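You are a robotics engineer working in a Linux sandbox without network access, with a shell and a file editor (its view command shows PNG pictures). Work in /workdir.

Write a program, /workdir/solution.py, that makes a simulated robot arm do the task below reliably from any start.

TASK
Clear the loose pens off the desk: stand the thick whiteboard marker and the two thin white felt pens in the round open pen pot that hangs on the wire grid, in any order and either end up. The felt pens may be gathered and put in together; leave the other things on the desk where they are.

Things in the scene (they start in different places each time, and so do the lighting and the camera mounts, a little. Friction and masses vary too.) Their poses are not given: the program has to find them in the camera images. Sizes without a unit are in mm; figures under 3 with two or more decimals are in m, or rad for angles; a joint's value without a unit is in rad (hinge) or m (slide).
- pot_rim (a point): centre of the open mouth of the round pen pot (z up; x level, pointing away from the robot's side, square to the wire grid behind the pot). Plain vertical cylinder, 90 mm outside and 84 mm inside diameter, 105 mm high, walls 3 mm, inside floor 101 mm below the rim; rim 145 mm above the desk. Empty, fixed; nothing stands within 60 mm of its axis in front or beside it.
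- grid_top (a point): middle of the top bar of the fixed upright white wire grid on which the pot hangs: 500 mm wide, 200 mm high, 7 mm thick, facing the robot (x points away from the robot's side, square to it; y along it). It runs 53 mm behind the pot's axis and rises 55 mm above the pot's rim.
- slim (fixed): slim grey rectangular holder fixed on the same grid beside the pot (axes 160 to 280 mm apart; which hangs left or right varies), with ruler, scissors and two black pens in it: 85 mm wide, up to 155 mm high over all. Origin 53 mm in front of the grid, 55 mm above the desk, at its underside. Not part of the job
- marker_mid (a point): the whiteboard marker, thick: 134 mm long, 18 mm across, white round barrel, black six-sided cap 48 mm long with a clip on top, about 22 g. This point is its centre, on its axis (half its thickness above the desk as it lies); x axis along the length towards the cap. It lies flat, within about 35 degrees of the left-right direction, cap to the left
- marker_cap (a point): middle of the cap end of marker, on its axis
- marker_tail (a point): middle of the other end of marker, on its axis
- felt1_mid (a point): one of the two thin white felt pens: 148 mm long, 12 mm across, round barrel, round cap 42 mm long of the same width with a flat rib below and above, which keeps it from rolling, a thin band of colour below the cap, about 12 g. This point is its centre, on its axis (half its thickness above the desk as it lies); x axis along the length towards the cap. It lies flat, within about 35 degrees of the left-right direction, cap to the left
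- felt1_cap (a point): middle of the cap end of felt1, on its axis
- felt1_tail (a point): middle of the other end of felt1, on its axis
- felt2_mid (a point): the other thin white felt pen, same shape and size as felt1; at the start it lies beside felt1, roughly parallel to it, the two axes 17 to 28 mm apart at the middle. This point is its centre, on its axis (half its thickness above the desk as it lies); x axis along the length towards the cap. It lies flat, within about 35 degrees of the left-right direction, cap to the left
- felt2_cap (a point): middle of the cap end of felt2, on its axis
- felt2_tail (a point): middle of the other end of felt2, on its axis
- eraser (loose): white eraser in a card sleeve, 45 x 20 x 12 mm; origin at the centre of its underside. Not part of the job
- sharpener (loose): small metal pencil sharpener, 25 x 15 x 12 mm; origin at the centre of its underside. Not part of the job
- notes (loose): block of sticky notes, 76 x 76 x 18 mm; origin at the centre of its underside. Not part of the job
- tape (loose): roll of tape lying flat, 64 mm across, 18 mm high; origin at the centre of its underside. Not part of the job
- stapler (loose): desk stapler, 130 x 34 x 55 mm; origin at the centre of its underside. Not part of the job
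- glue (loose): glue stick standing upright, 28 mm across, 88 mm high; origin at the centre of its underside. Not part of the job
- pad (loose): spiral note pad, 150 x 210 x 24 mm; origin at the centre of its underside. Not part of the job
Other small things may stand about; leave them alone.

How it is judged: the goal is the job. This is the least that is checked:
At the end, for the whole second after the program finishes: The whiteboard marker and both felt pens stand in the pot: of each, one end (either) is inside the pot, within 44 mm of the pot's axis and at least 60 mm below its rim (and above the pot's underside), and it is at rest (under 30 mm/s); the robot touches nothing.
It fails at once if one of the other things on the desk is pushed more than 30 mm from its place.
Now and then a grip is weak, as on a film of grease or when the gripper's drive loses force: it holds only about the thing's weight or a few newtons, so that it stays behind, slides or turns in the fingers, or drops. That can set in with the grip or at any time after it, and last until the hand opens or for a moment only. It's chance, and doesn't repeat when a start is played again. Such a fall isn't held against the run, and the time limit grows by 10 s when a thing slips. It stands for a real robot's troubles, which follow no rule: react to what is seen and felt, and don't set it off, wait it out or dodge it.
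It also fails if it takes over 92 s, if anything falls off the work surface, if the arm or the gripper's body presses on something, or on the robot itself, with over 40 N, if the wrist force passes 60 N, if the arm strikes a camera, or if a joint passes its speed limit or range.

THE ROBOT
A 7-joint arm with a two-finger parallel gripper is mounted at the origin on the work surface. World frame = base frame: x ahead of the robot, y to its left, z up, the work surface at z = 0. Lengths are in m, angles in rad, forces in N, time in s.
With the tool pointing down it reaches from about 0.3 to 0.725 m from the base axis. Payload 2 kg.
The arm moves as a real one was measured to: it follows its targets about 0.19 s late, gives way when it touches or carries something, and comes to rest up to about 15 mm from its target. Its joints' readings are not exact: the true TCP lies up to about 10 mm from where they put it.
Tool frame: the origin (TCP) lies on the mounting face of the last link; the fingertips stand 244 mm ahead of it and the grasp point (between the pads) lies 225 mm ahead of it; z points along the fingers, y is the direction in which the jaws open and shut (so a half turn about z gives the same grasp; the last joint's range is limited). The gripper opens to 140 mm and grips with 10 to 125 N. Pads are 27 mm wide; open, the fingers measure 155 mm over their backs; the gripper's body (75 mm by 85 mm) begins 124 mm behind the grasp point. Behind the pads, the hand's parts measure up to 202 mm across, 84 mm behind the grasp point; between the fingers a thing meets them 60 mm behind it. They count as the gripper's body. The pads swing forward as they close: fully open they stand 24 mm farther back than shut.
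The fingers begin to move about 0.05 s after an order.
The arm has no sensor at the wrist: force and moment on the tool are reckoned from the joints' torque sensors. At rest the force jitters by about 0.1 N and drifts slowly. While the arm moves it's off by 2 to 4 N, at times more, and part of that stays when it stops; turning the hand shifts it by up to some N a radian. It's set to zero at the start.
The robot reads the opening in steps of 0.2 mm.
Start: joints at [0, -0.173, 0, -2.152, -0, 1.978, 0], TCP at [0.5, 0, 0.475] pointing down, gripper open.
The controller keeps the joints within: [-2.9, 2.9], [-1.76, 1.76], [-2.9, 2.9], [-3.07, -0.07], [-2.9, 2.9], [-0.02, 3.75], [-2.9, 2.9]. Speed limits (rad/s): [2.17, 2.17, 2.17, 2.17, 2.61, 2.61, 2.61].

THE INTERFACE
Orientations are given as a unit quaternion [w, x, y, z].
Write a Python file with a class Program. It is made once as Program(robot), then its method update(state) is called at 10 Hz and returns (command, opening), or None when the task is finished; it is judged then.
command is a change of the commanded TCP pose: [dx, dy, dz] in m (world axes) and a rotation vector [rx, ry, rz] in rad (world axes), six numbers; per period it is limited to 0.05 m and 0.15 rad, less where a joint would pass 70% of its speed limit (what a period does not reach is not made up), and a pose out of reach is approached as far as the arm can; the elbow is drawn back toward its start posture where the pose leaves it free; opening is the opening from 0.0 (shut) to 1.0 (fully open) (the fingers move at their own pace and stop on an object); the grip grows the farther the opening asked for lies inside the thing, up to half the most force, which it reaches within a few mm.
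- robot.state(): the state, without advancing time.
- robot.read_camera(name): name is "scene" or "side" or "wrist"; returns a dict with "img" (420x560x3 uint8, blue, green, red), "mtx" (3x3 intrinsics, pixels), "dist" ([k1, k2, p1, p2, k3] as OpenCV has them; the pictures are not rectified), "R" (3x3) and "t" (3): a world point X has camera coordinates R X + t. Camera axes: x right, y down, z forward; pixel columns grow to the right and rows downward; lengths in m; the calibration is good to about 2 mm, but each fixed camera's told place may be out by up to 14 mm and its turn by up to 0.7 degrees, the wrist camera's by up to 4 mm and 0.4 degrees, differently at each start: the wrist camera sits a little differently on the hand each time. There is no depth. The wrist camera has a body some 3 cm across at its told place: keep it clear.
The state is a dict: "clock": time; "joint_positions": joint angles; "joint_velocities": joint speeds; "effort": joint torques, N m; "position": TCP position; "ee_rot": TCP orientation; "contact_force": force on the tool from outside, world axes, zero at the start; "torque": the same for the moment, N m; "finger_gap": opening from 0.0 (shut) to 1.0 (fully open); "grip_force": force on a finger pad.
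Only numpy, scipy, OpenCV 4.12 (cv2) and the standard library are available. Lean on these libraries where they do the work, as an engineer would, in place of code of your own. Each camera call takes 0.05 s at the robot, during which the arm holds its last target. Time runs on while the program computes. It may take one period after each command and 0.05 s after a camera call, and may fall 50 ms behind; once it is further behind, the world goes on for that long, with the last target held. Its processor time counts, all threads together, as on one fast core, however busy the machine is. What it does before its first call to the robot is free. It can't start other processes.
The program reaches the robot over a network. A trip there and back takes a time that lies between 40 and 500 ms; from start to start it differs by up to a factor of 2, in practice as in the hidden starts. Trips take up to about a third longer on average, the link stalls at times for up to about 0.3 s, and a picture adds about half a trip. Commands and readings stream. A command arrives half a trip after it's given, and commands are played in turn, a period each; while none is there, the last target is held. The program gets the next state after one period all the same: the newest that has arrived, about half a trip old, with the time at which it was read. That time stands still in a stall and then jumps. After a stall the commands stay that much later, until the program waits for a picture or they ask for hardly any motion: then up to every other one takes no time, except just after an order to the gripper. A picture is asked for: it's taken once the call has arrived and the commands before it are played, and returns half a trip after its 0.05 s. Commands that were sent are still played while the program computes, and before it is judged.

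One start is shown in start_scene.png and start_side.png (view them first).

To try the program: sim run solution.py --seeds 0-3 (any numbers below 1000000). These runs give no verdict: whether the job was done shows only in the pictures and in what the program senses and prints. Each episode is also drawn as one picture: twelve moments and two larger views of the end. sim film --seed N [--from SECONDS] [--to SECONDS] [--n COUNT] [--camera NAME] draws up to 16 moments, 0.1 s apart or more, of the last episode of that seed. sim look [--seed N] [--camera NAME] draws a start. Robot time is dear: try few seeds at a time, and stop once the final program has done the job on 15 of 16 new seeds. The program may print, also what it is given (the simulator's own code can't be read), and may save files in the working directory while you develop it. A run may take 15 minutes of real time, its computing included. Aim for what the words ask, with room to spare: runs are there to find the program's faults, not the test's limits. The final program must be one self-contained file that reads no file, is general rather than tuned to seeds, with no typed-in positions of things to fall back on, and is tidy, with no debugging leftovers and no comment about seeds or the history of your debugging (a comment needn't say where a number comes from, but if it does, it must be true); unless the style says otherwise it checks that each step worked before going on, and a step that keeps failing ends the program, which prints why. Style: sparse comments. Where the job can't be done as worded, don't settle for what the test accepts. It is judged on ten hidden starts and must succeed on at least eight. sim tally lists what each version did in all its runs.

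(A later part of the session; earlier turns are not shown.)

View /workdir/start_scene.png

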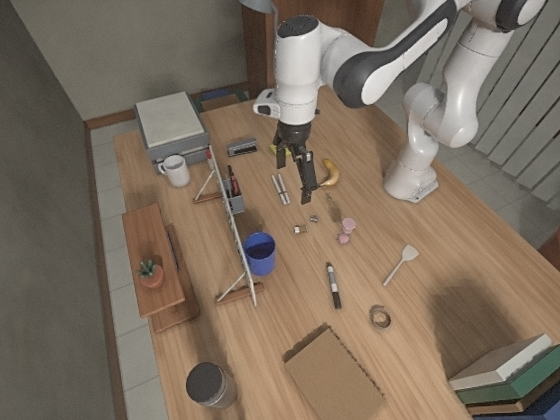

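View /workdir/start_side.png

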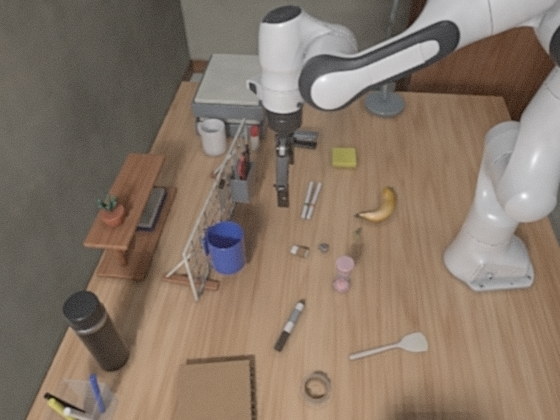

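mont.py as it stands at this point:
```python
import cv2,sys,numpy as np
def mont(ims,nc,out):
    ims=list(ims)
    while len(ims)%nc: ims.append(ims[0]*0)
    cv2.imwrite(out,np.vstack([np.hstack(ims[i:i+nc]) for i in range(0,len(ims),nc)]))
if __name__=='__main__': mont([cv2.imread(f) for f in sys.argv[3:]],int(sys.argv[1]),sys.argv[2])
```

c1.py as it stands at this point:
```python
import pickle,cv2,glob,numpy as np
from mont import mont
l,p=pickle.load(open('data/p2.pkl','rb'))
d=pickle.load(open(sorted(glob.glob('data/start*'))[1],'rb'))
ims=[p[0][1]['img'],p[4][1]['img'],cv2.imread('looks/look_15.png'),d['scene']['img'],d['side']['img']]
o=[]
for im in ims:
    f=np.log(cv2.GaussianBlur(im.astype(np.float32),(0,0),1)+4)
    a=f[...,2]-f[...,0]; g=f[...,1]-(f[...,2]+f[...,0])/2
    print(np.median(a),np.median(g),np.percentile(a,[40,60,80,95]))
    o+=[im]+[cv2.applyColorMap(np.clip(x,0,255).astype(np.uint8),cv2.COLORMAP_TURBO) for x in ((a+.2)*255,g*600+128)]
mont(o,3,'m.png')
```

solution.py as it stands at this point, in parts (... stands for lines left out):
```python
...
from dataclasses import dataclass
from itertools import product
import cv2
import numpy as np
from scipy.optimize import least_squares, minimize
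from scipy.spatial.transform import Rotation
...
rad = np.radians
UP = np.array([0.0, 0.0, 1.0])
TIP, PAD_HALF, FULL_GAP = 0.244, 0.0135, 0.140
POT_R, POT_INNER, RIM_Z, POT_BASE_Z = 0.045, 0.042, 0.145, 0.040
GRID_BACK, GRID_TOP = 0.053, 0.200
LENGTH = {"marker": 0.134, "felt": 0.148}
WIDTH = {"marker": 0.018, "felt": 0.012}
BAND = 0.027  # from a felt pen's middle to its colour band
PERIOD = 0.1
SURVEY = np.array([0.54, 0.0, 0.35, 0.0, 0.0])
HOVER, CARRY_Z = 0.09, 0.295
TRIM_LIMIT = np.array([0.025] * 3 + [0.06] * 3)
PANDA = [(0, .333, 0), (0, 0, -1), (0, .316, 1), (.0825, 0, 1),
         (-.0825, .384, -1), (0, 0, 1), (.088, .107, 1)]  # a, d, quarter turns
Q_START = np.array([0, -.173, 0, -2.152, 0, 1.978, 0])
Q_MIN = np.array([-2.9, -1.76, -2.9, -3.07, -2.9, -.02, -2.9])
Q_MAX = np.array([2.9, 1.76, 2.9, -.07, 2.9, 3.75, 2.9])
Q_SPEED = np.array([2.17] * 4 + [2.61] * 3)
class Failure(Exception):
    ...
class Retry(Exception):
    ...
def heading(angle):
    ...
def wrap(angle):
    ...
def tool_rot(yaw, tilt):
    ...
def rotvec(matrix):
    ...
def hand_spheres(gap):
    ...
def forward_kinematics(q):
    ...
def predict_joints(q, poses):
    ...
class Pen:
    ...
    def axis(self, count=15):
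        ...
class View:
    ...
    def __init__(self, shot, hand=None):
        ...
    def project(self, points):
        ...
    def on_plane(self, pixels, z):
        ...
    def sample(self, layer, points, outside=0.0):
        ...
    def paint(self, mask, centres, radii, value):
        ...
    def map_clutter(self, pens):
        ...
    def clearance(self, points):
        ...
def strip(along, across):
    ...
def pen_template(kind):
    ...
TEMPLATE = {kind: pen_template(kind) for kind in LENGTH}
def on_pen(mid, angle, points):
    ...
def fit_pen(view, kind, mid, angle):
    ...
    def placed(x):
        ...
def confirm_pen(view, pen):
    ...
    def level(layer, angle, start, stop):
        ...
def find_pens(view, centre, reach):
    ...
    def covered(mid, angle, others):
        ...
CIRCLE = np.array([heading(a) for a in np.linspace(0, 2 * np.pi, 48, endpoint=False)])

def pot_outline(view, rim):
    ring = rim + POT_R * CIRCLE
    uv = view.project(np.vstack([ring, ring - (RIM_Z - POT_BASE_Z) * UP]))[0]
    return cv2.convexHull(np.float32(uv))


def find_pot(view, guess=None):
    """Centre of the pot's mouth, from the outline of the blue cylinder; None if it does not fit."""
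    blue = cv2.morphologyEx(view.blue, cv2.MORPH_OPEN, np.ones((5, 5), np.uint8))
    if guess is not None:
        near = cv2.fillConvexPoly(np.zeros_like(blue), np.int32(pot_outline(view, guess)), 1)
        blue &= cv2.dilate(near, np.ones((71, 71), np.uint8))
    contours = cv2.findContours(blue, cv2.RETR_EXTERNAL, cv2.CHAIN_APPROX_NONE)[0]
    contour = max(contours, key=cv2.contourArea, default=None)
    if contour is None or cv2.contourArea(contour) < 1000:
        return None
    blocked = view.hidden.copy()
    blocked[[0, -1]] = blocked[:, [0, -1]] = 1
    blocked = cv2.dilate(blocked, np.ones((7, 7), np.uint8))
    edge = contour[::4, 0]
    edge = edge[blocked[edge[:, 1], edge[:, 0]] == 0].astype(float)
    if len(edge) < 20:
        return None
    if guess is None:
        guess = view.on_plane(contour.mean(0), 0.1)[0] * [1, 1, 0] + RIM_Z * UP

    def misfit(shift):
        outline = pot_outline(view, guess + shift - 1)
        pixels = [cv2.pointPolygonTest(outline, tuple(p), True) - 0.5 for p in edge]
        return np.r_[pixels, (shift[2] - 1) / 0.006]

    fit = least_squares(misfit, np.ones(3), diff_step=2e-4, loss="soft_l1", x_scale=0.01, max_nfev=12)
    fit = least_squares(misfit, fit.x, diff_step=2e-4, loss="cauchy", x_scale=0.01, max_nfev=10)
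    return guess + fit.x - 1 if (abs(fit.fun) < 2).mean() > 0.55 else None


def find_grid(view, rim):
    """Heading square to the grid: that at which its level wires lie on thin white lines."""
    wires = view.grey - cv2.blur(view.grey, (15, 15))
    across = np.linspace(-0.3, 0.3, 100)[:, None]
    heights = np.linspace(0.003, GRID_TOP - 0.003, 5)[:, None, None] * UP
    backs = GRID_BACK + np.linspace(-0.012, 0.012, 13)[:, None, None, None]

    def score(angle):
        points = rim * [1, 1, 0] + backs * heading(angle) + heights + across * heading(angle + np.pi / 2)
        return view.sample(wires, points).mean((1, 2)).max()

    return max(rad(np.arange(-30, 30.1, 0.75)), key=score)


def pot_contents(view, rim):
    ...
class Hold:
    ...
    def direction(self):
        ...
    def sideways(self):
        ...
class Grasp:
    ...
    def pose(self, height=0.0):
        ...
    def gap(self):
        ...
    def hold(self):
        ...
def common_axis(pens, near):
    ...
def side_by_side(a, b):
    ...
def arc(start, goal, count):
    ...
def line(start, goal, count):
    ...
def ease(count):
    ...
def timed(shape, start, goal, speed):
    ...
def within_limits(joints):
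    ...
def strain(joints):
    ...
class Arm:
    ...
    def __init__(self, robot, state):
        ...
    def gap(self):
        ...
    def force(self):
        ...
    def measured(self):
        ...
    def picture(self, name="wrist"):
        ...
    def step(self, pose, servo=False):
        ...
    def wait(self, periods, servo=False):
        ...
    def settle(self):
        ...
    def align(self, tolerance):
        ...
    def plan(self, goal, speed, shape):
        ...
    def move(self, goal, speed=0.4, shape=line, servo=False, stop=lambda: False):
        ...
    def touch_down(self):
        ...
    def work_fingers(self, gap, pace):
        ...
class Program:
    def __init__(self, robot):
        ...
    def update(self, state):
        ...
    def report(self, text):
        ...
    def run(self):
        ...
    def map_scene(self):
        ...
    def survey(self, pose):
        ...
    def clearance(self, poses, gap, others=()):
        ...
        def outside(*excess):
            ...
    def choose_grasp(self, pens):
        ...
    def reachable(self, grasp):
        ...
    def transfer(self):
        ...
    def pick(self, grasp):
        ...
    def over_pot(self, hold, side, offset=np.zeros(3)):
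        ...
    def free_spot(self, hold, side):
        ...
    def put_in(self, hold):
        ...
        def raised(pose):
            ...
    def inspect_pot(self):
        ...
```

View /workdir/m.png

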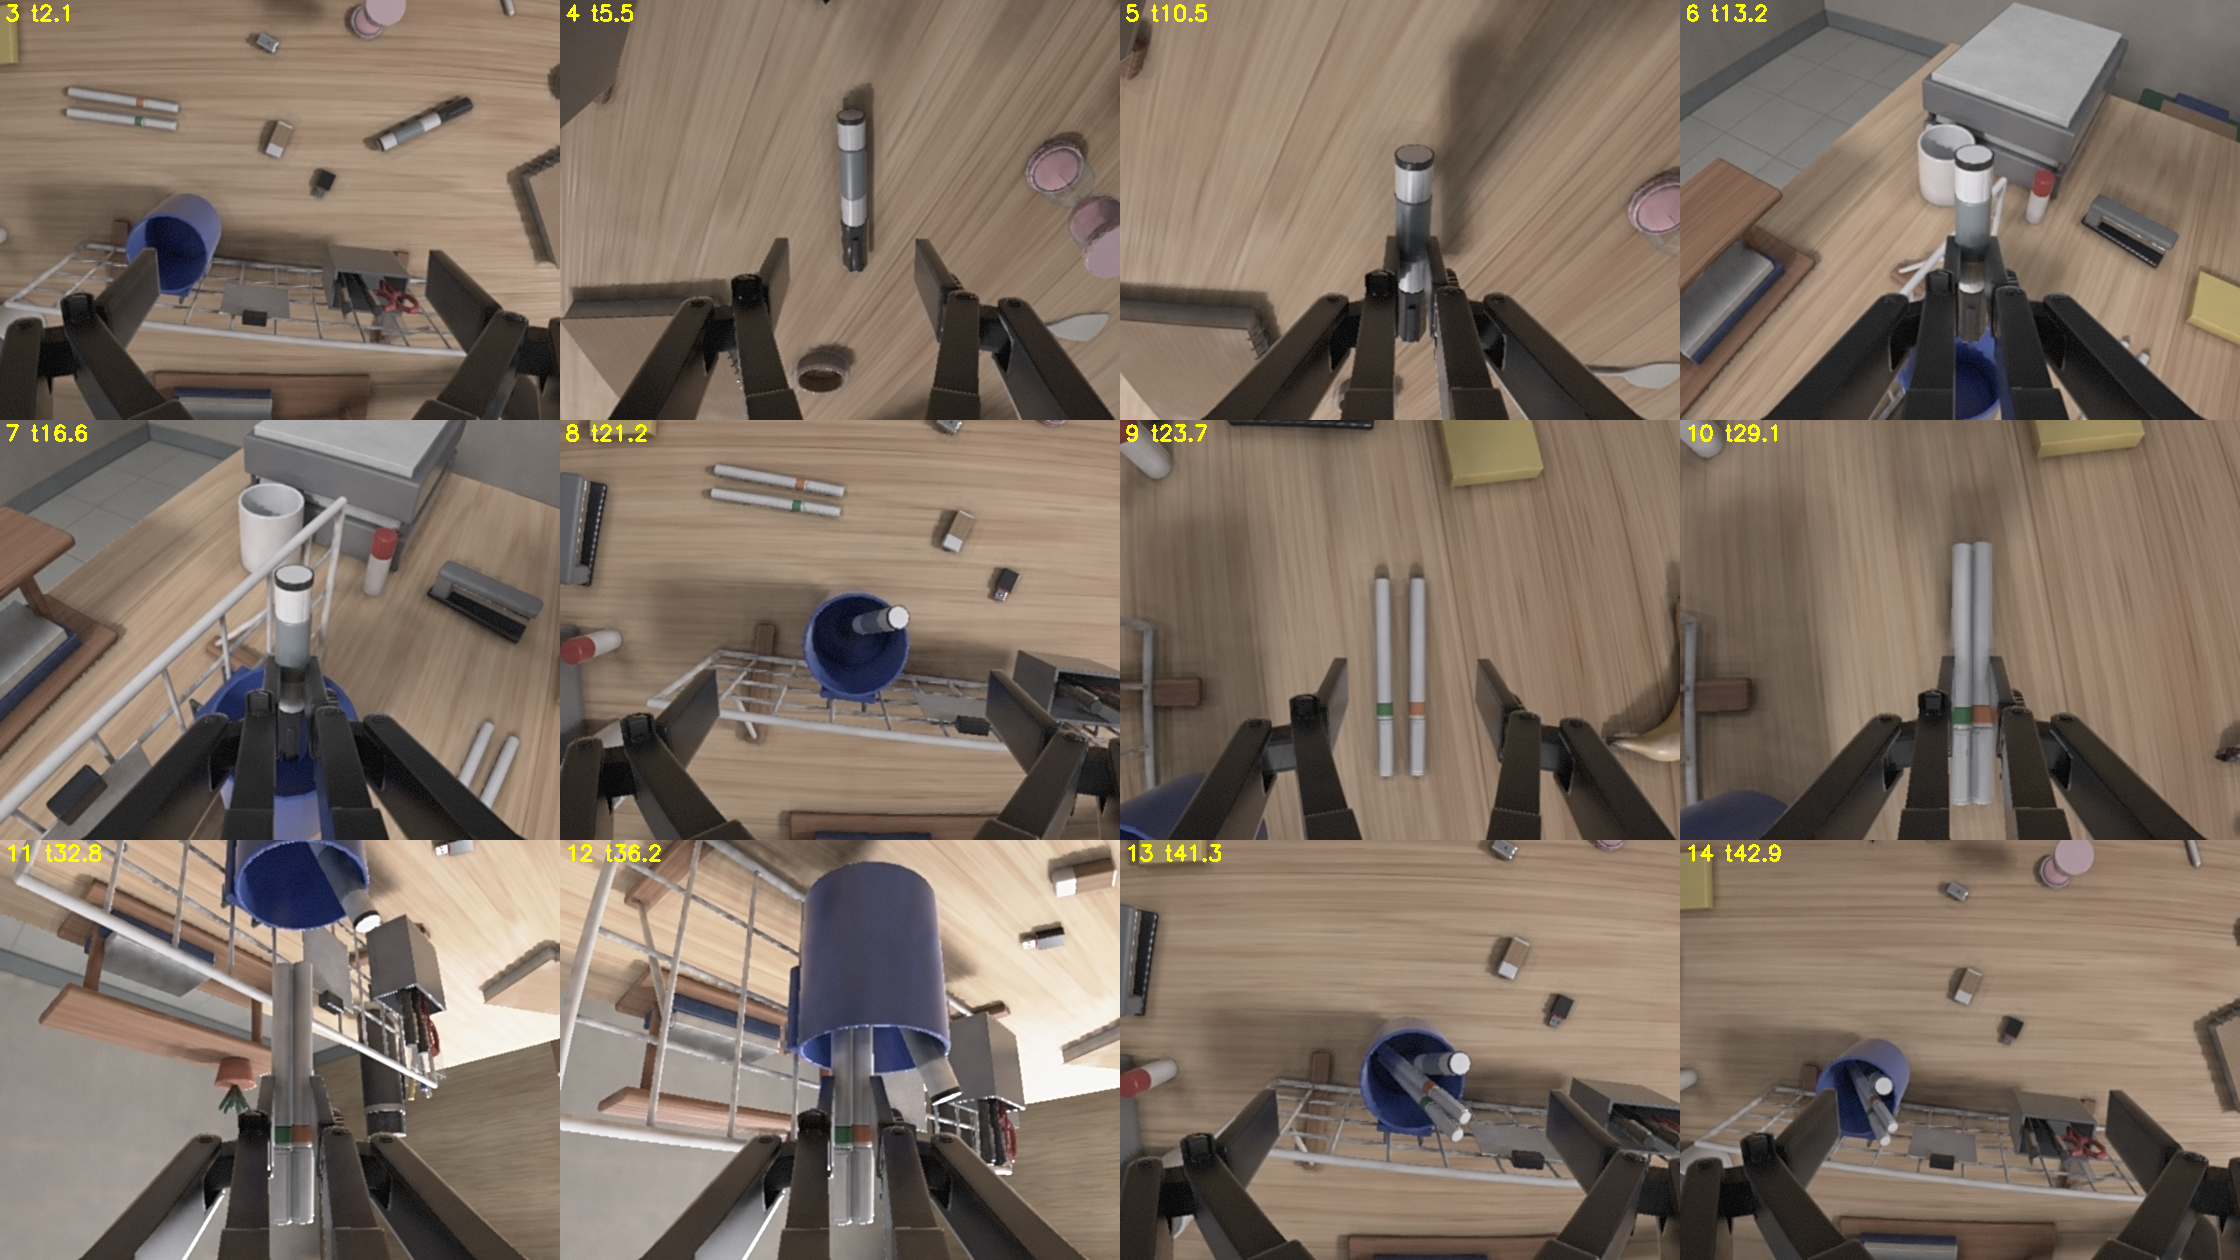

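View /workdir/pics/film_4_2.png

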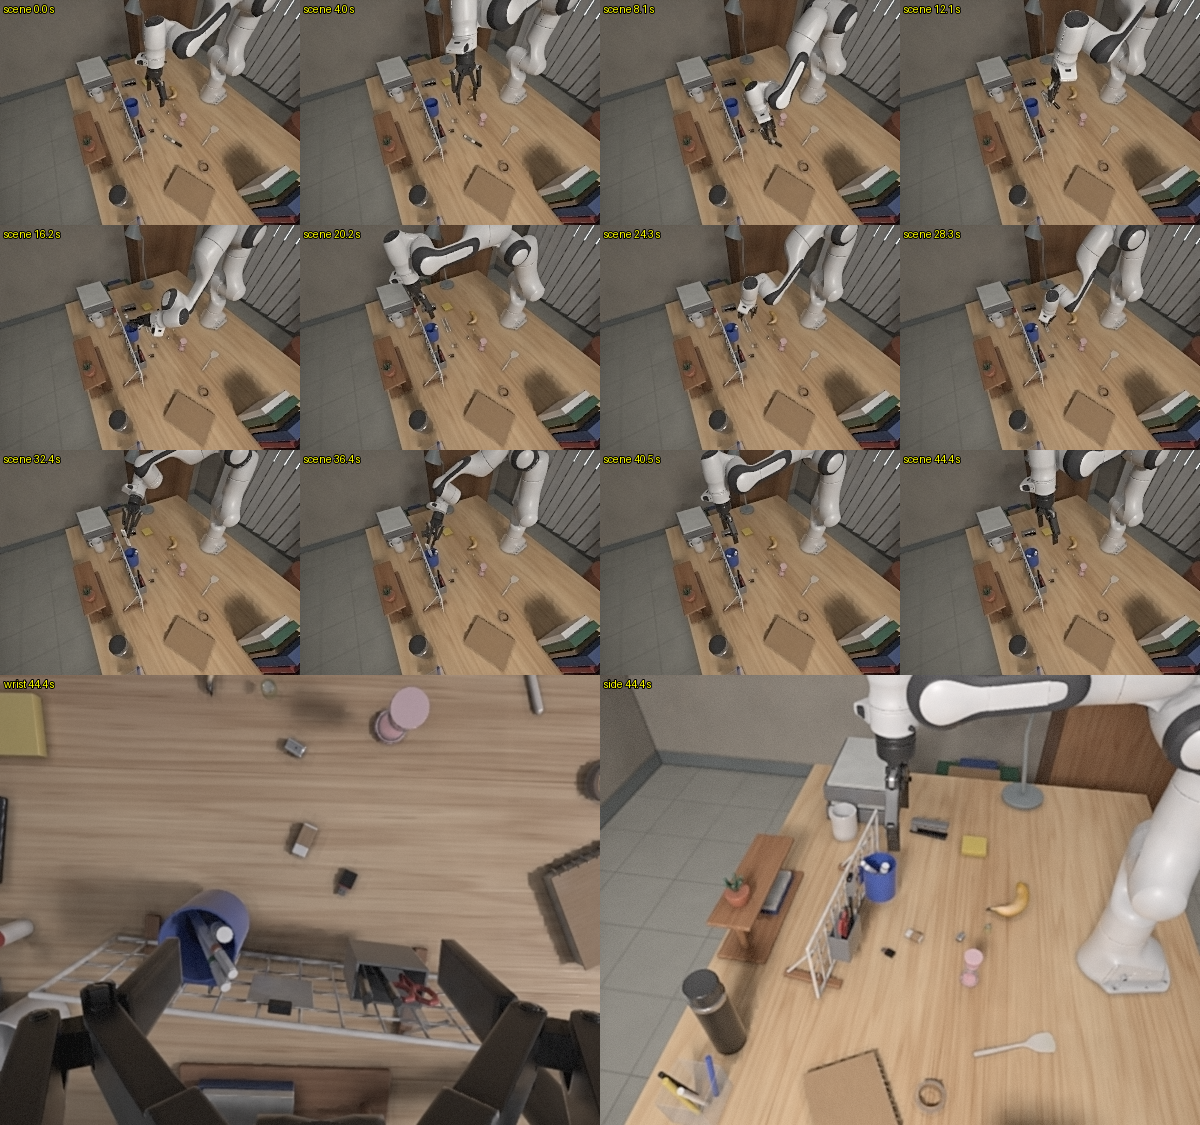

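```bash
cd /workdir; python3 - <<'E'
s=open('solution.py').read()
a=s.index('def find_pot');b=s.index('def find_grid')
s=s[:a]+'''def pot_edges(view, rim, reach):
    """Where blue ends, within `reach` pixels across the expected outline of the pot."""
    corners = pot_outline(view, rim)[:, 0]
    corners = np.vstack([corners, corners[:1]])
    run = np.r_[0, np.cumsum(np.linalg.norm(np.diff(corners, axis=0), axis=1))]
    ticks = np.linspace(0, run[-1], 120, endpoint=False)
    points = np.column_stack([np.interp(ticks, run, column) for column in corners.T])
    normals = (np.roll(points, -1, 0) - np.roll(points, 1, 0))[:, ::-1] * [1, -1]
    normals /= np.linalg.norm(normals, axis=1, keepdims=True)
    rays = np.float32(points[:, None] + np.arange(-reach - 3, reach + 3.1, 0.5)[:, None] * normals[:, None])

    def across(layer, outside):
        return cv2.remap(np.float32(layer), rays, None, cv2.INTER_LINEAR, borderValue=outside)

    blueness = across(cv2.GaussianBlur(np.float32(view.img[..., 0]) - view.img[..., 2], (0, 0), 1), 0)
    blue, hidden = across(view.blue, 0), across(view.hidden, 1)
    fall = blueness[:, 4:-8] - blueness[:, 8:-4]
    fall *= (blue[:, :-12] > 0.5) & (blue[:, 12:] < 0.5) & (hidden[:, 12:] + hidden[:, :-12] == 0)
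    return rays[np.arange(len(rays)), fall.argmax(1) + 6][fall.max(1) > 4].astype(float)


def find_pot(view, guess=None):
    """Centre of the pot's mouth, from the outline of the blue cylinder; None if it does not fit."""
    if guess is None:
        thickness = cv2.distanceTransform(view.blue, cv2.DIST_L2, 3)
        row, col = np.unravel_index(thickness.argmax(), thickness.shape)
        guess = view.on_plane([[col, row]], 0.11)[0] * [1, 1, 0] + RIM_Z * UP
    rim = guess

    def misfit(shift):
        outline = pot_outline(view, rim + shift - 1)
        pixels = [cv2.pointPolygonTest(outline, tuple(p), True) for p in edges]
        return np.r_[pixels, [(rim[2] + shift[2] - 1 - RIM_Z) * noise / 0.012] * 16]

    for reach, noise in ((40, 6), (18, 3), (7, 1), (4, 1)):
        edges = pot_edges(view, rim, reach)
        if len(edges) < 20:
            return None
        fit = least_squares(misfit, np.ones(3), diff_step=2e-4, loss="cauchy", f_scale=noise,
                            x_scale=0.01, max_nfev=8)
        rim = rim + fit.x - 1
    return rim if (abs(fit.fun[:-16]) < 1.5).sum() >= 22 and abs(rim[2] - RIM_Z) < 0.02 else None


'''+s[b:]
open('solution.py','w').write(s)
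E
cat > t2.py <<'E'
import pickle,glob,time,sys
from solution import *
from mont import mont
np.set_printoptions(precision=4,suppress=True)
def hand(st):
    R=Rotation.from_quat(st['ee_rot'],scalar_first=True).as_matrix(); h=hand_spheres(st['finger_gap']*.14)
    return np.c_[st['position']+R[:,2]*TIP+h[:,:3]@R.T,h[:,3]]
if __name__=='__main__':
  l,p=pickle.load(open(sorted(glob.glob('data/run*'))[0],'rb'))
  d=pickle.load(open(sorted(glob.glob('data/start*'))[1],'rb'))
  G=np.array([.617,-.128,.145])
  S=[(p[i][1],p[i][2],None if i in (3,14) else G) for i in (3,6,7,8,11,12,13,14)]+[(dict(d['wrist'],img=cv2.imread(f)),d['st'],None) for f in sorted(glob.glob('looks/*'))[:8]]
  o=[]
  for sh,st,g in S:
    v=View(sh,hand(st));t=time.time();r=find_pot(v,g);print(r,time.time()-t)
    im=v.img.copy();im[v.blue>0,1]//=3
    if r is not None:
        cv2.polylines(im,[np.int32(pot_outline(v,r).round())],1,(0,255,255))
        for e in pot_edges(v,r,4): cv2.circle(im,np.int32(e.round()),1,(0,0,255),-1)
    o.append(im)
  mont(o,4,'m.png')
E
python3 t2.py
```

View /workdir/m.png

```text
[ 0.6168 -0.1282  0.1528] 0.031829118728637695
None 0.0015575885772705078
None 0.0015115737915039062
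[ 0.6165 -0.1256  0.1484] 0.03574419021606445
[ 0.6004 -0.1321  0.1596] 0.02521967887878418
[ 0.6098 -0.1169  0.1489] 0.028770923614501953
[ 0.6206 -0.1259  0.1466] 0.036946773529052734
[ 0.6168 -0.1286  0.1534] 0.027082443237304688
[ 0.6356 -0.069   0.1504] 0.02628636360168457
[0.6279 0.1524 0.1441] 0.020220518112182617
[0.6436 0.1018 0.1452] 0.022930145263671875
[ 0.6512 -0.1259  0.1454] 0.021730422973632812
[0.6437 0.1376 0.1437] 0.02164435386657715
[ 0.6188 -0.0397  0.152 ] 0.030100107192993164
[ 0.6456 -0.0405  0.1504] 0.026649951934814453
[ 0.6202 -0.1278  0.1452] 0.020432233810424805
```

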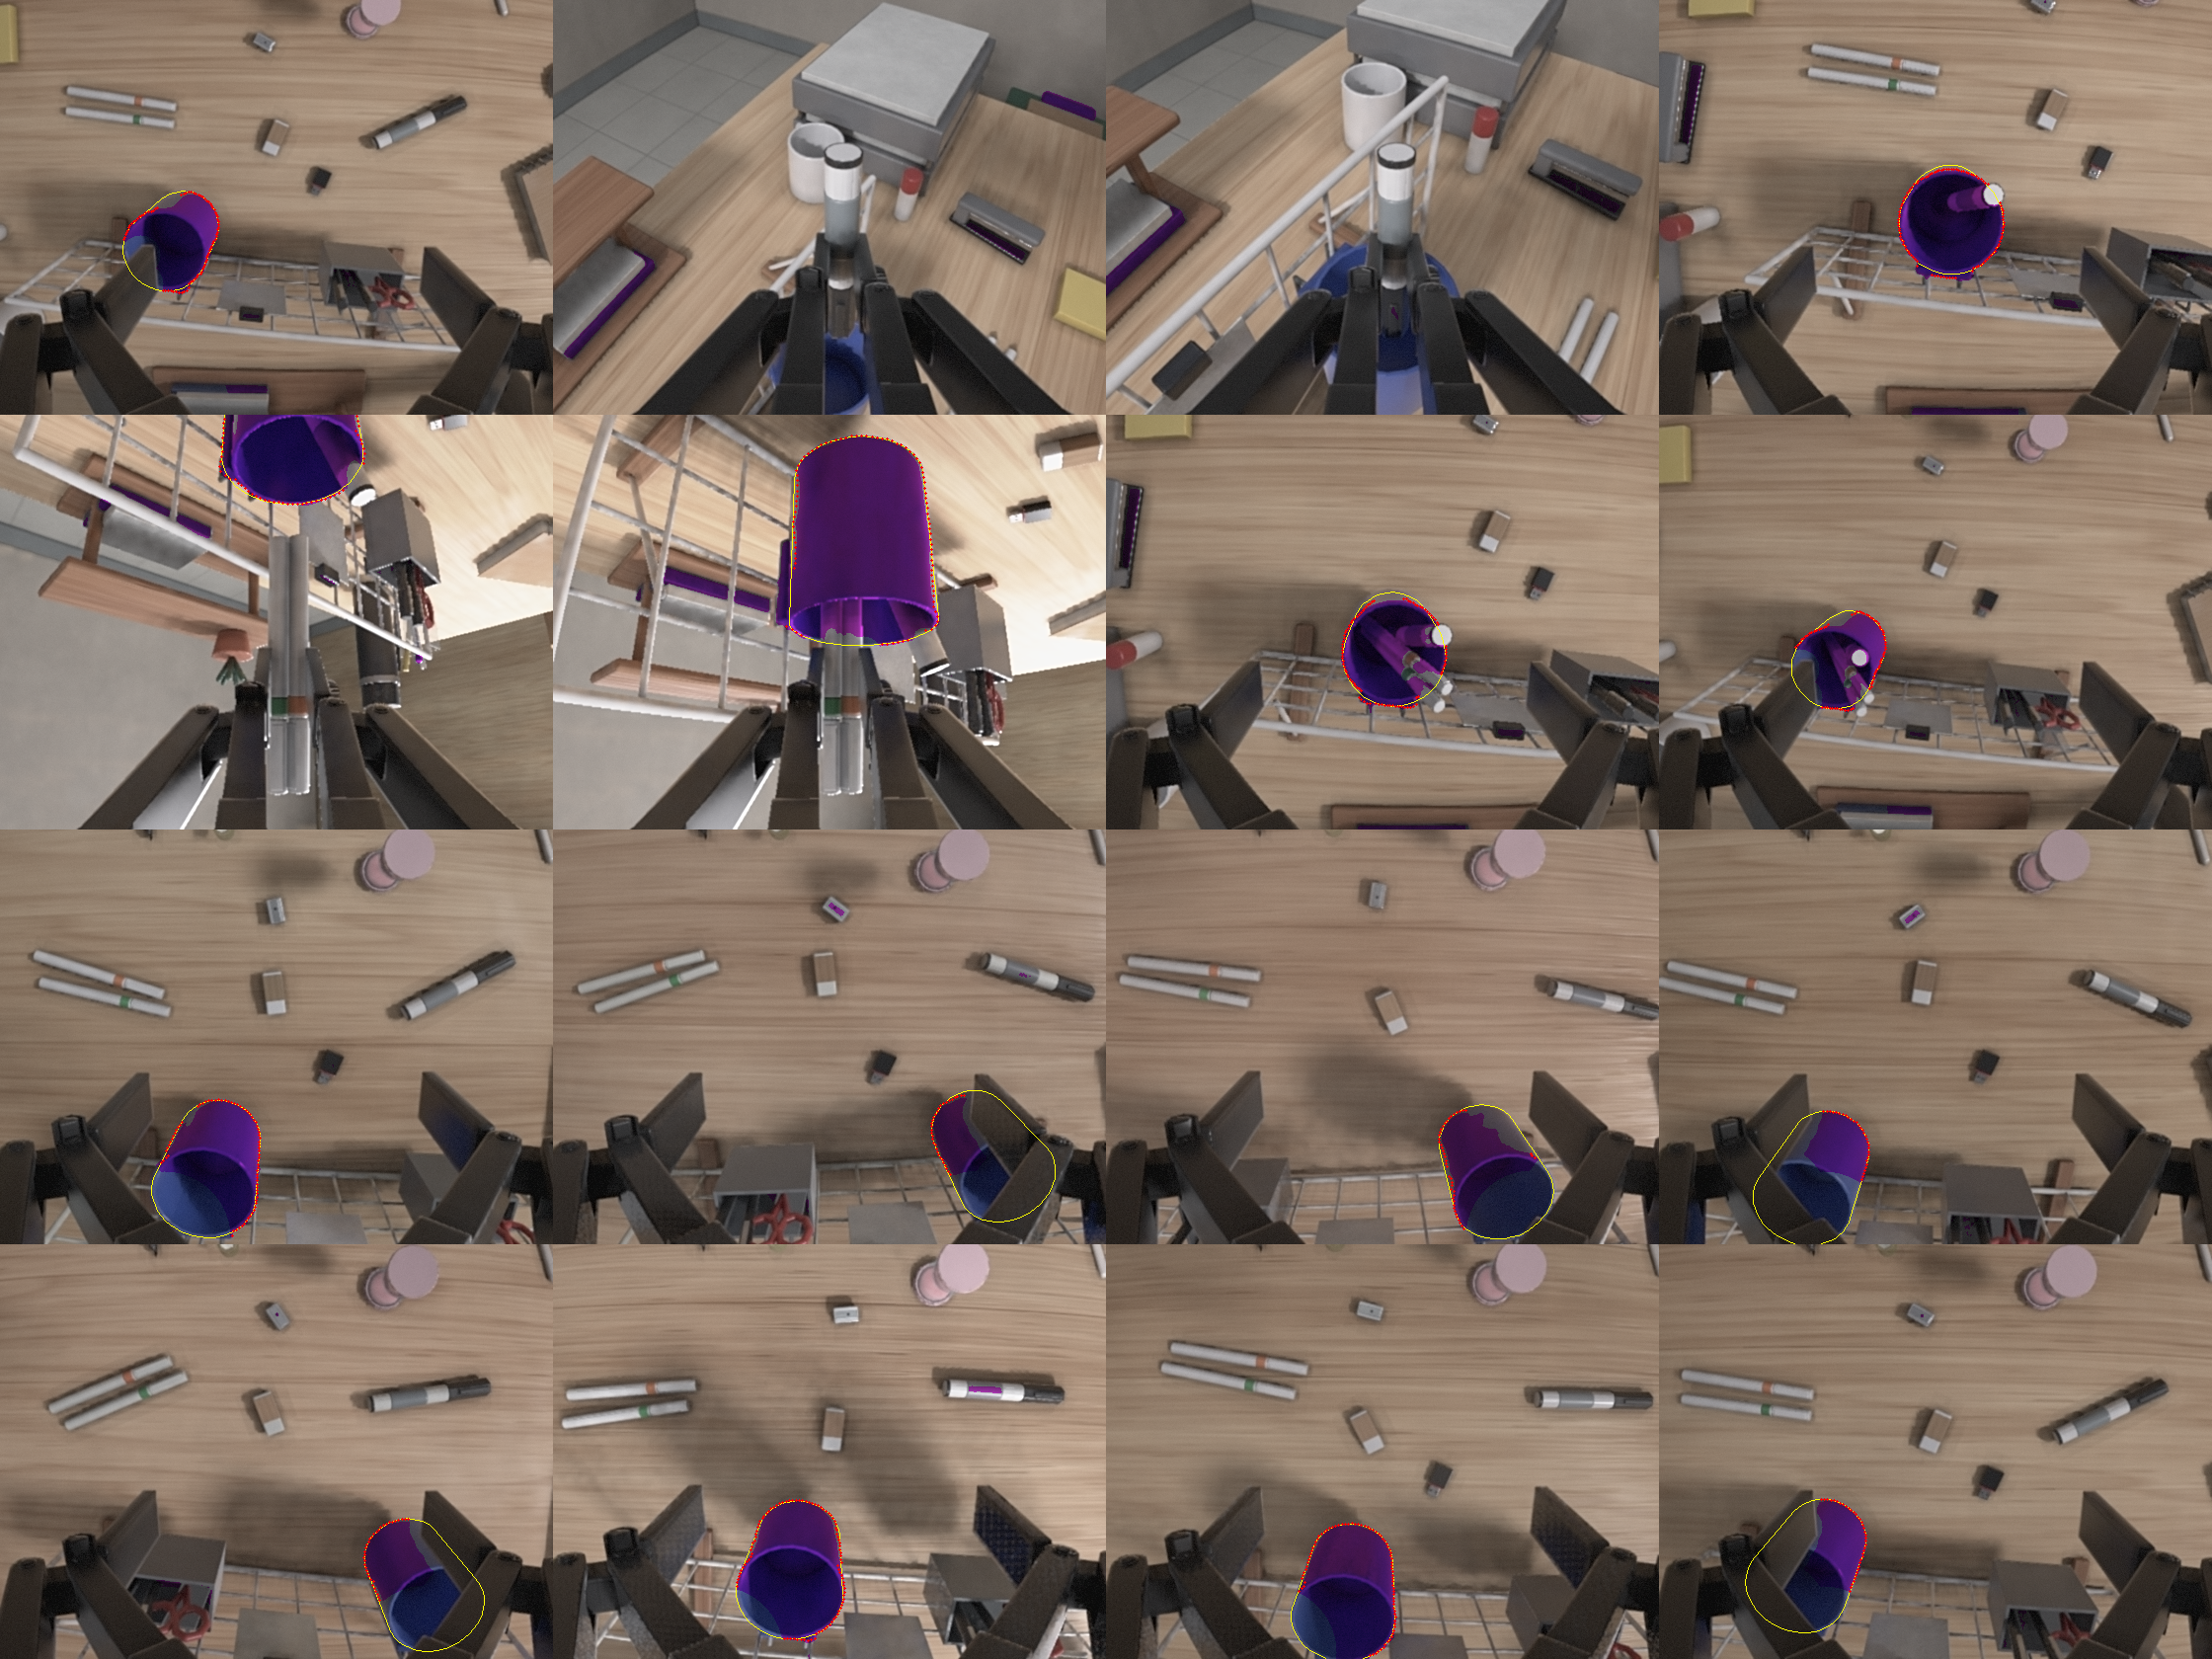

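```bash
cd /workdir; cat > t3.py <<'E'
from t2 import *
l,p=pickle.load(open(sorted(glob.glob('data/run*'))[0],'rb'))
d=pickle.load(open(sorted(glob.glob('data/start*'))[1],'rb'))
S=[(p[i][1],p[i][2]) for i in (8,13)]+[(dict(d['wrist'],img=cv2.imread('looks/look_%d.png'%f)),d['st']) for f in (10,12,15)]
o=[[],[],[]]
for sh,st in S:
    v=View(sh,hand(st));r=find_pot(v);u=np.int32(v.project(r)[0]);u[1]=min(u[1],345)
    c=lambda x:cv2.resize(x[u[1]-75:u[1]+75,u[0]-75:u[0]+75],(400,400))
    o[0].append(c(v.img));o[1].append(c(cv2.applyColorMap(np.uint8(np.clip((v.warm+1.8)*255/2,0,255)),cv2.COLORMAP_TURBO)))
    o[2].append(c(cv2.applyColorMap(np.uint8(np.clip((v.green+.4)*255/.5,0,255)),cv2.COLORMAP_TURBO)))
    print(np.percentile(v.sample(v.warm,r+np.vstack([k*CIRCLE for k in (.01,.02,.03,.037)])),[5,25,50,75,95,100]))
mont(sum(o,[]),5,'m.png')
E
python3 t3.py
```

View /workdir/m.png

```text
[-0.8583 -0.7676 -0.7223 -0.5737 -0.2379 -0.0159]
[-0.8631 -0.7645 -0.4358 -0.1195 -0.0099  0.2887]
[-1.0823 -1.0276 -0.9697 -0.8808 -0.7598 -0.6926]
[-0.8227 -0.7586 -0.6948 -0.5898 -0.4197 -0.3583]
[-1.1285 -1.0745 -1.0246 -0.9686 -0.8485 -0.6124]
```

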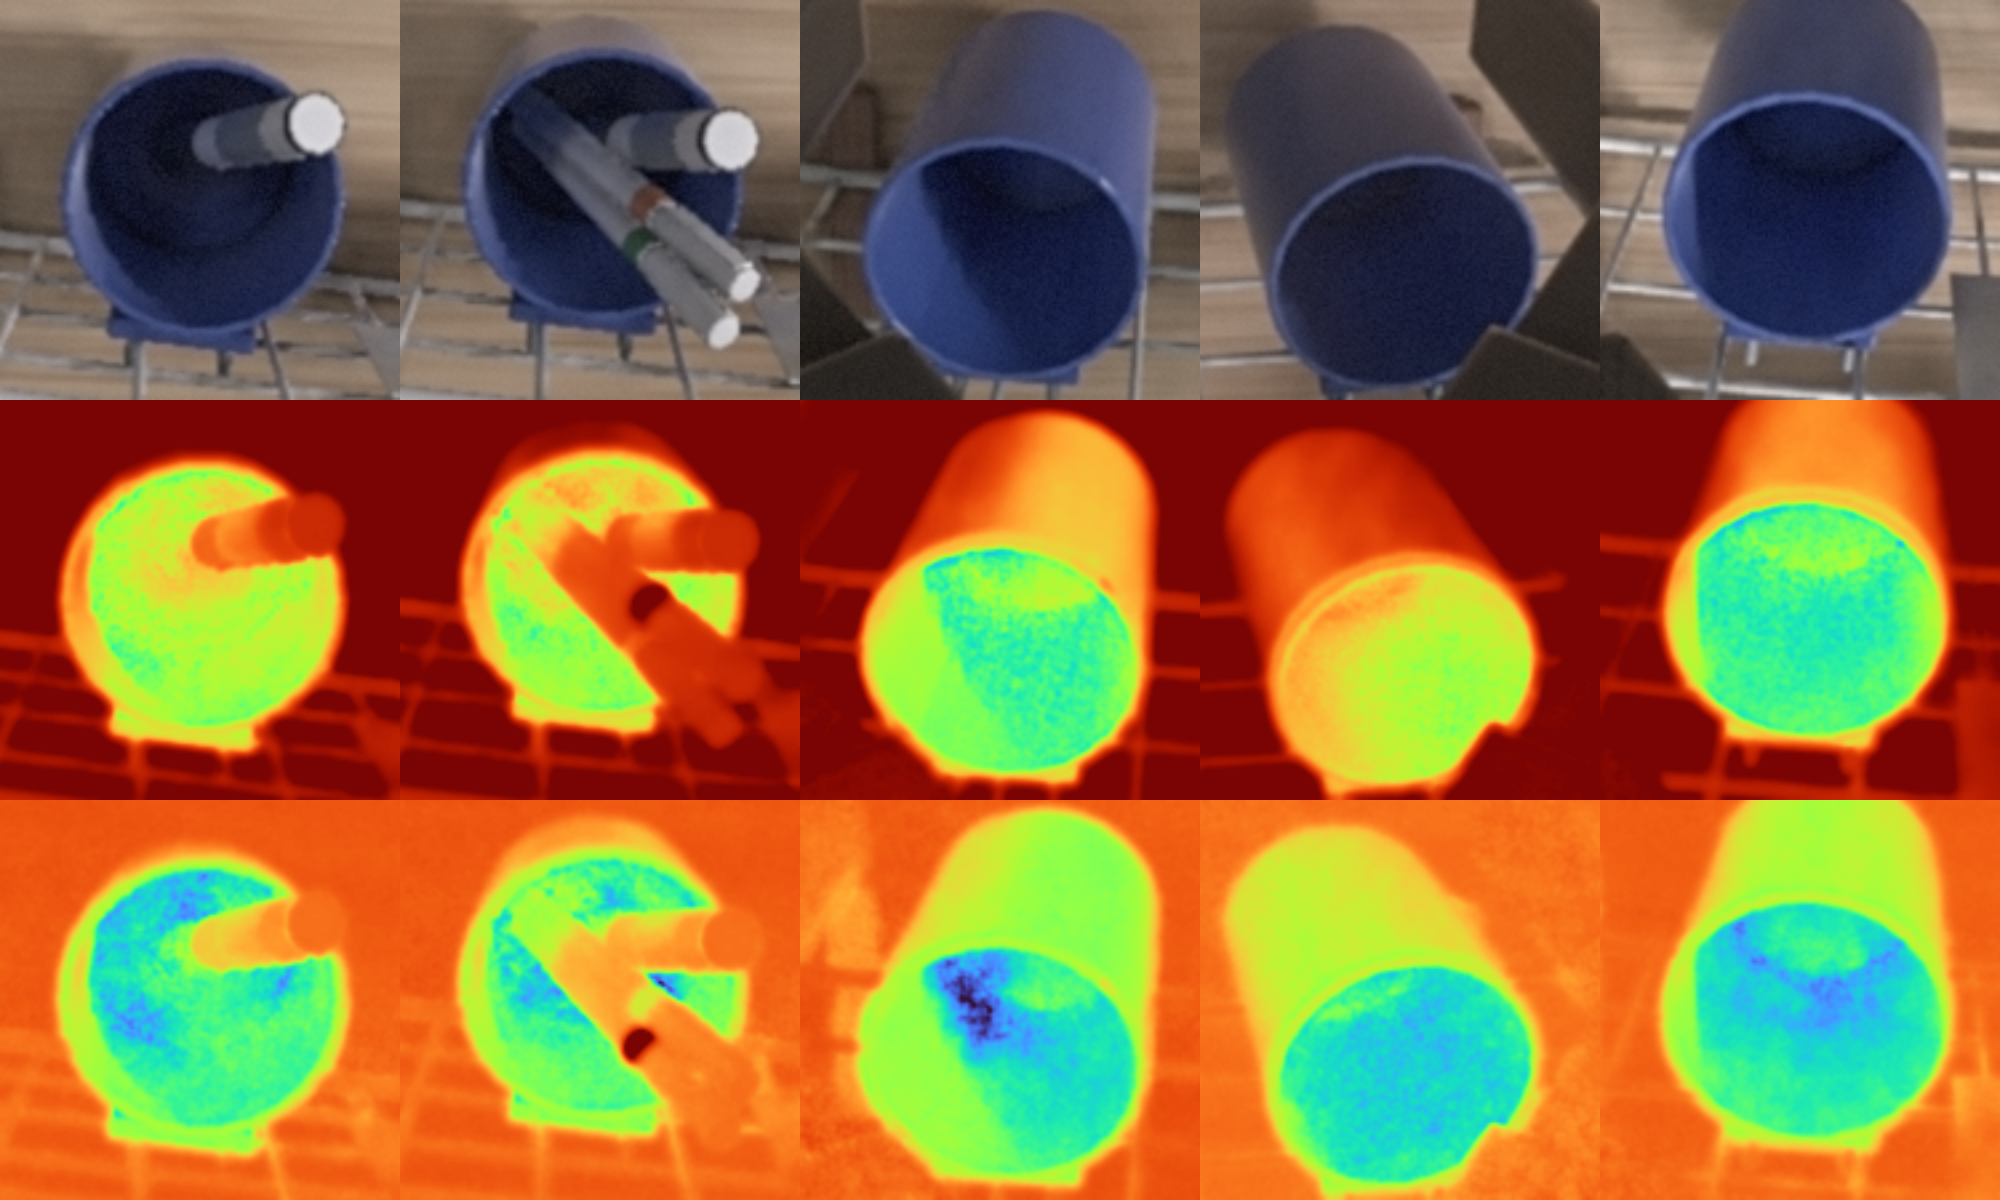

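```bash
cd /workdir; cat > t4.py <<'E'
from t2 import *
l,p=pickle.load(open(sorted(glob.glob('data/run*'))[0],'rb'))
V=[View(x[1],hand(x[2]) if x[0]=='wrist' else None) for x in p[:4]]
P=find_pens(V[3],np.array([.5,0]),.45)
for v in V: v.map_clutter(P if v is V[3] else [])
g=Grasp([q for q in P if q.kind=='marker'],1.9886,rad(-35),.005,.017)
h=hand_spheres(g.gap());ps=g.pose();pts=ps[:3]+h[:,:3]@tool_rot(*ps[3:]).T
print(np.c_[pts,h[:,3],np.array([v.clearance(pts) for v in V]).T]*1e3//1)
o=[]
for v in V:
    im=v.img.copy();im[v.free==0,2]=255
    for u in v.project(pts)[0]: cv2.circle(im,np.int32(u),1,(0,255,0),-1)
    o.append(im)
mont(o,2,'m.png')
E
python3 t4.py
```

View /workdir/m.png

```text
[[456. 178.  19.   6.  11.  28.  17. 102.]
 [451. 190.   9.   6.   6.  26.  19. 102.]
 [511. 202.  19.   6.  14.   4.  20. 115.]
 [506. 214.   9.   6.  19.   7.  17. 121.]
 [454. 184.  28.   7.  14.  30.  14. 101.]
 [448. 196.  19.   7.  10.  28.  18. 102.]
 [508. 209.  28.   7.  10.   3.  23. 114.]
 [503. 221.  19.   7.  15.   6.  21. 110.]
 [449. 191.  40.   8.  19.  33.  12. 101.]
 [444. 203.  31.   8.  16.  31.   9. 105.]
 [506. 216.  40.   8.   7.   2.  28. 100.]
 [501. 228.  31.   8.  12.   5.  27.  97.]
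 [444. 198.  51.  10.  27.  38.   5. 103.]
 [439. 210.  42.  10.  24.  35.  12. 102.]
 [505. 225.  51.  10.   5.   3.  35.  87.]
 [499. 237.  42.  10.  10.   5.  32.  83.]
 [436. 204.  64.  13.  36.  45.  14.  94.]
 [431. 216.  55.  13.  33.  43.  17.  91.]
 [506. 235.  64.  13.   5.   5.  34.  70.]
 [500. 247.  55.  13.  10.   8.  28.  66.]
 [425. 211.  79.  14.  39.  50.  21.  80.]
 [420. 223.  70.  14.  46.  52.  29.  77.]
 [508. 247.  79.  14.   6.  10.  16.  50.]
 [502. 259.  70.  14.  11.  12.  11.  49.]
 [417. 223. 100.  15.  31.  40.  13.  62.]
 [411. 235.  91.  15.  46.  43.   8.  57.]
 [505. 262. 100.  15.   1.  10.   0.  31.]
 [499. 274.  91.  15.  13.  12.   0.  35.]
 [407. 235. 122.  15.  34.  29.   0.  40.]
 [401. 247. 113.  15.  49.  33.   0.  37.]
 [502. 278. 122.  15.   4.  10.   0.  20.]
 [497. 290. 113.  15.   9.  13.   0.  19.]
 [398. 250. 147.  15.  42.  20.   0.  22.]
 [393. 262. 138.  15.  57.  26.   0.  17.]
 [497. 294. 147.  15.   2.   8.   0.   0.]
 [491. 306. 138.  15.  16.  11.   0.   0.]
 [436. 235. 105.  12.  44.  40.   3.  60.]
 [431. 247.  95.  12.  47.  38.   0.  56.]
 [483. 256. 105.  12.   1.   0.   0.  50.]
 [477. 268.  95.  12.   3.   0.   0.  45.]
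 [435. 251. 127.  12.  49.  39.   0.  35.]
 [430. 263. 117.  12.  52.  36.   0.  30.]
 [471. 267. 127.  12.  21.   0.   0.  27.]
 [466. 279. 117.  12.  18.   0.   0.  21.]
 [440. 289. 159.  48.  58.  25.   0.   0.]
 [430. 312. 196.  48.  49.  32.   0.   0.]
 [416. 344. 245.  60.  11.  42.   0.   0.]
 [399. 381. 302.  65.  15.  34.   0.   0.]
 [458. 249. 237.  25.   3.  33.   0.   0.]
 [451. 399. 201.  35.  32.  28.   0.   0.]
 [351. 355. 201.  35.  15.  50.   0.   0.]]
```

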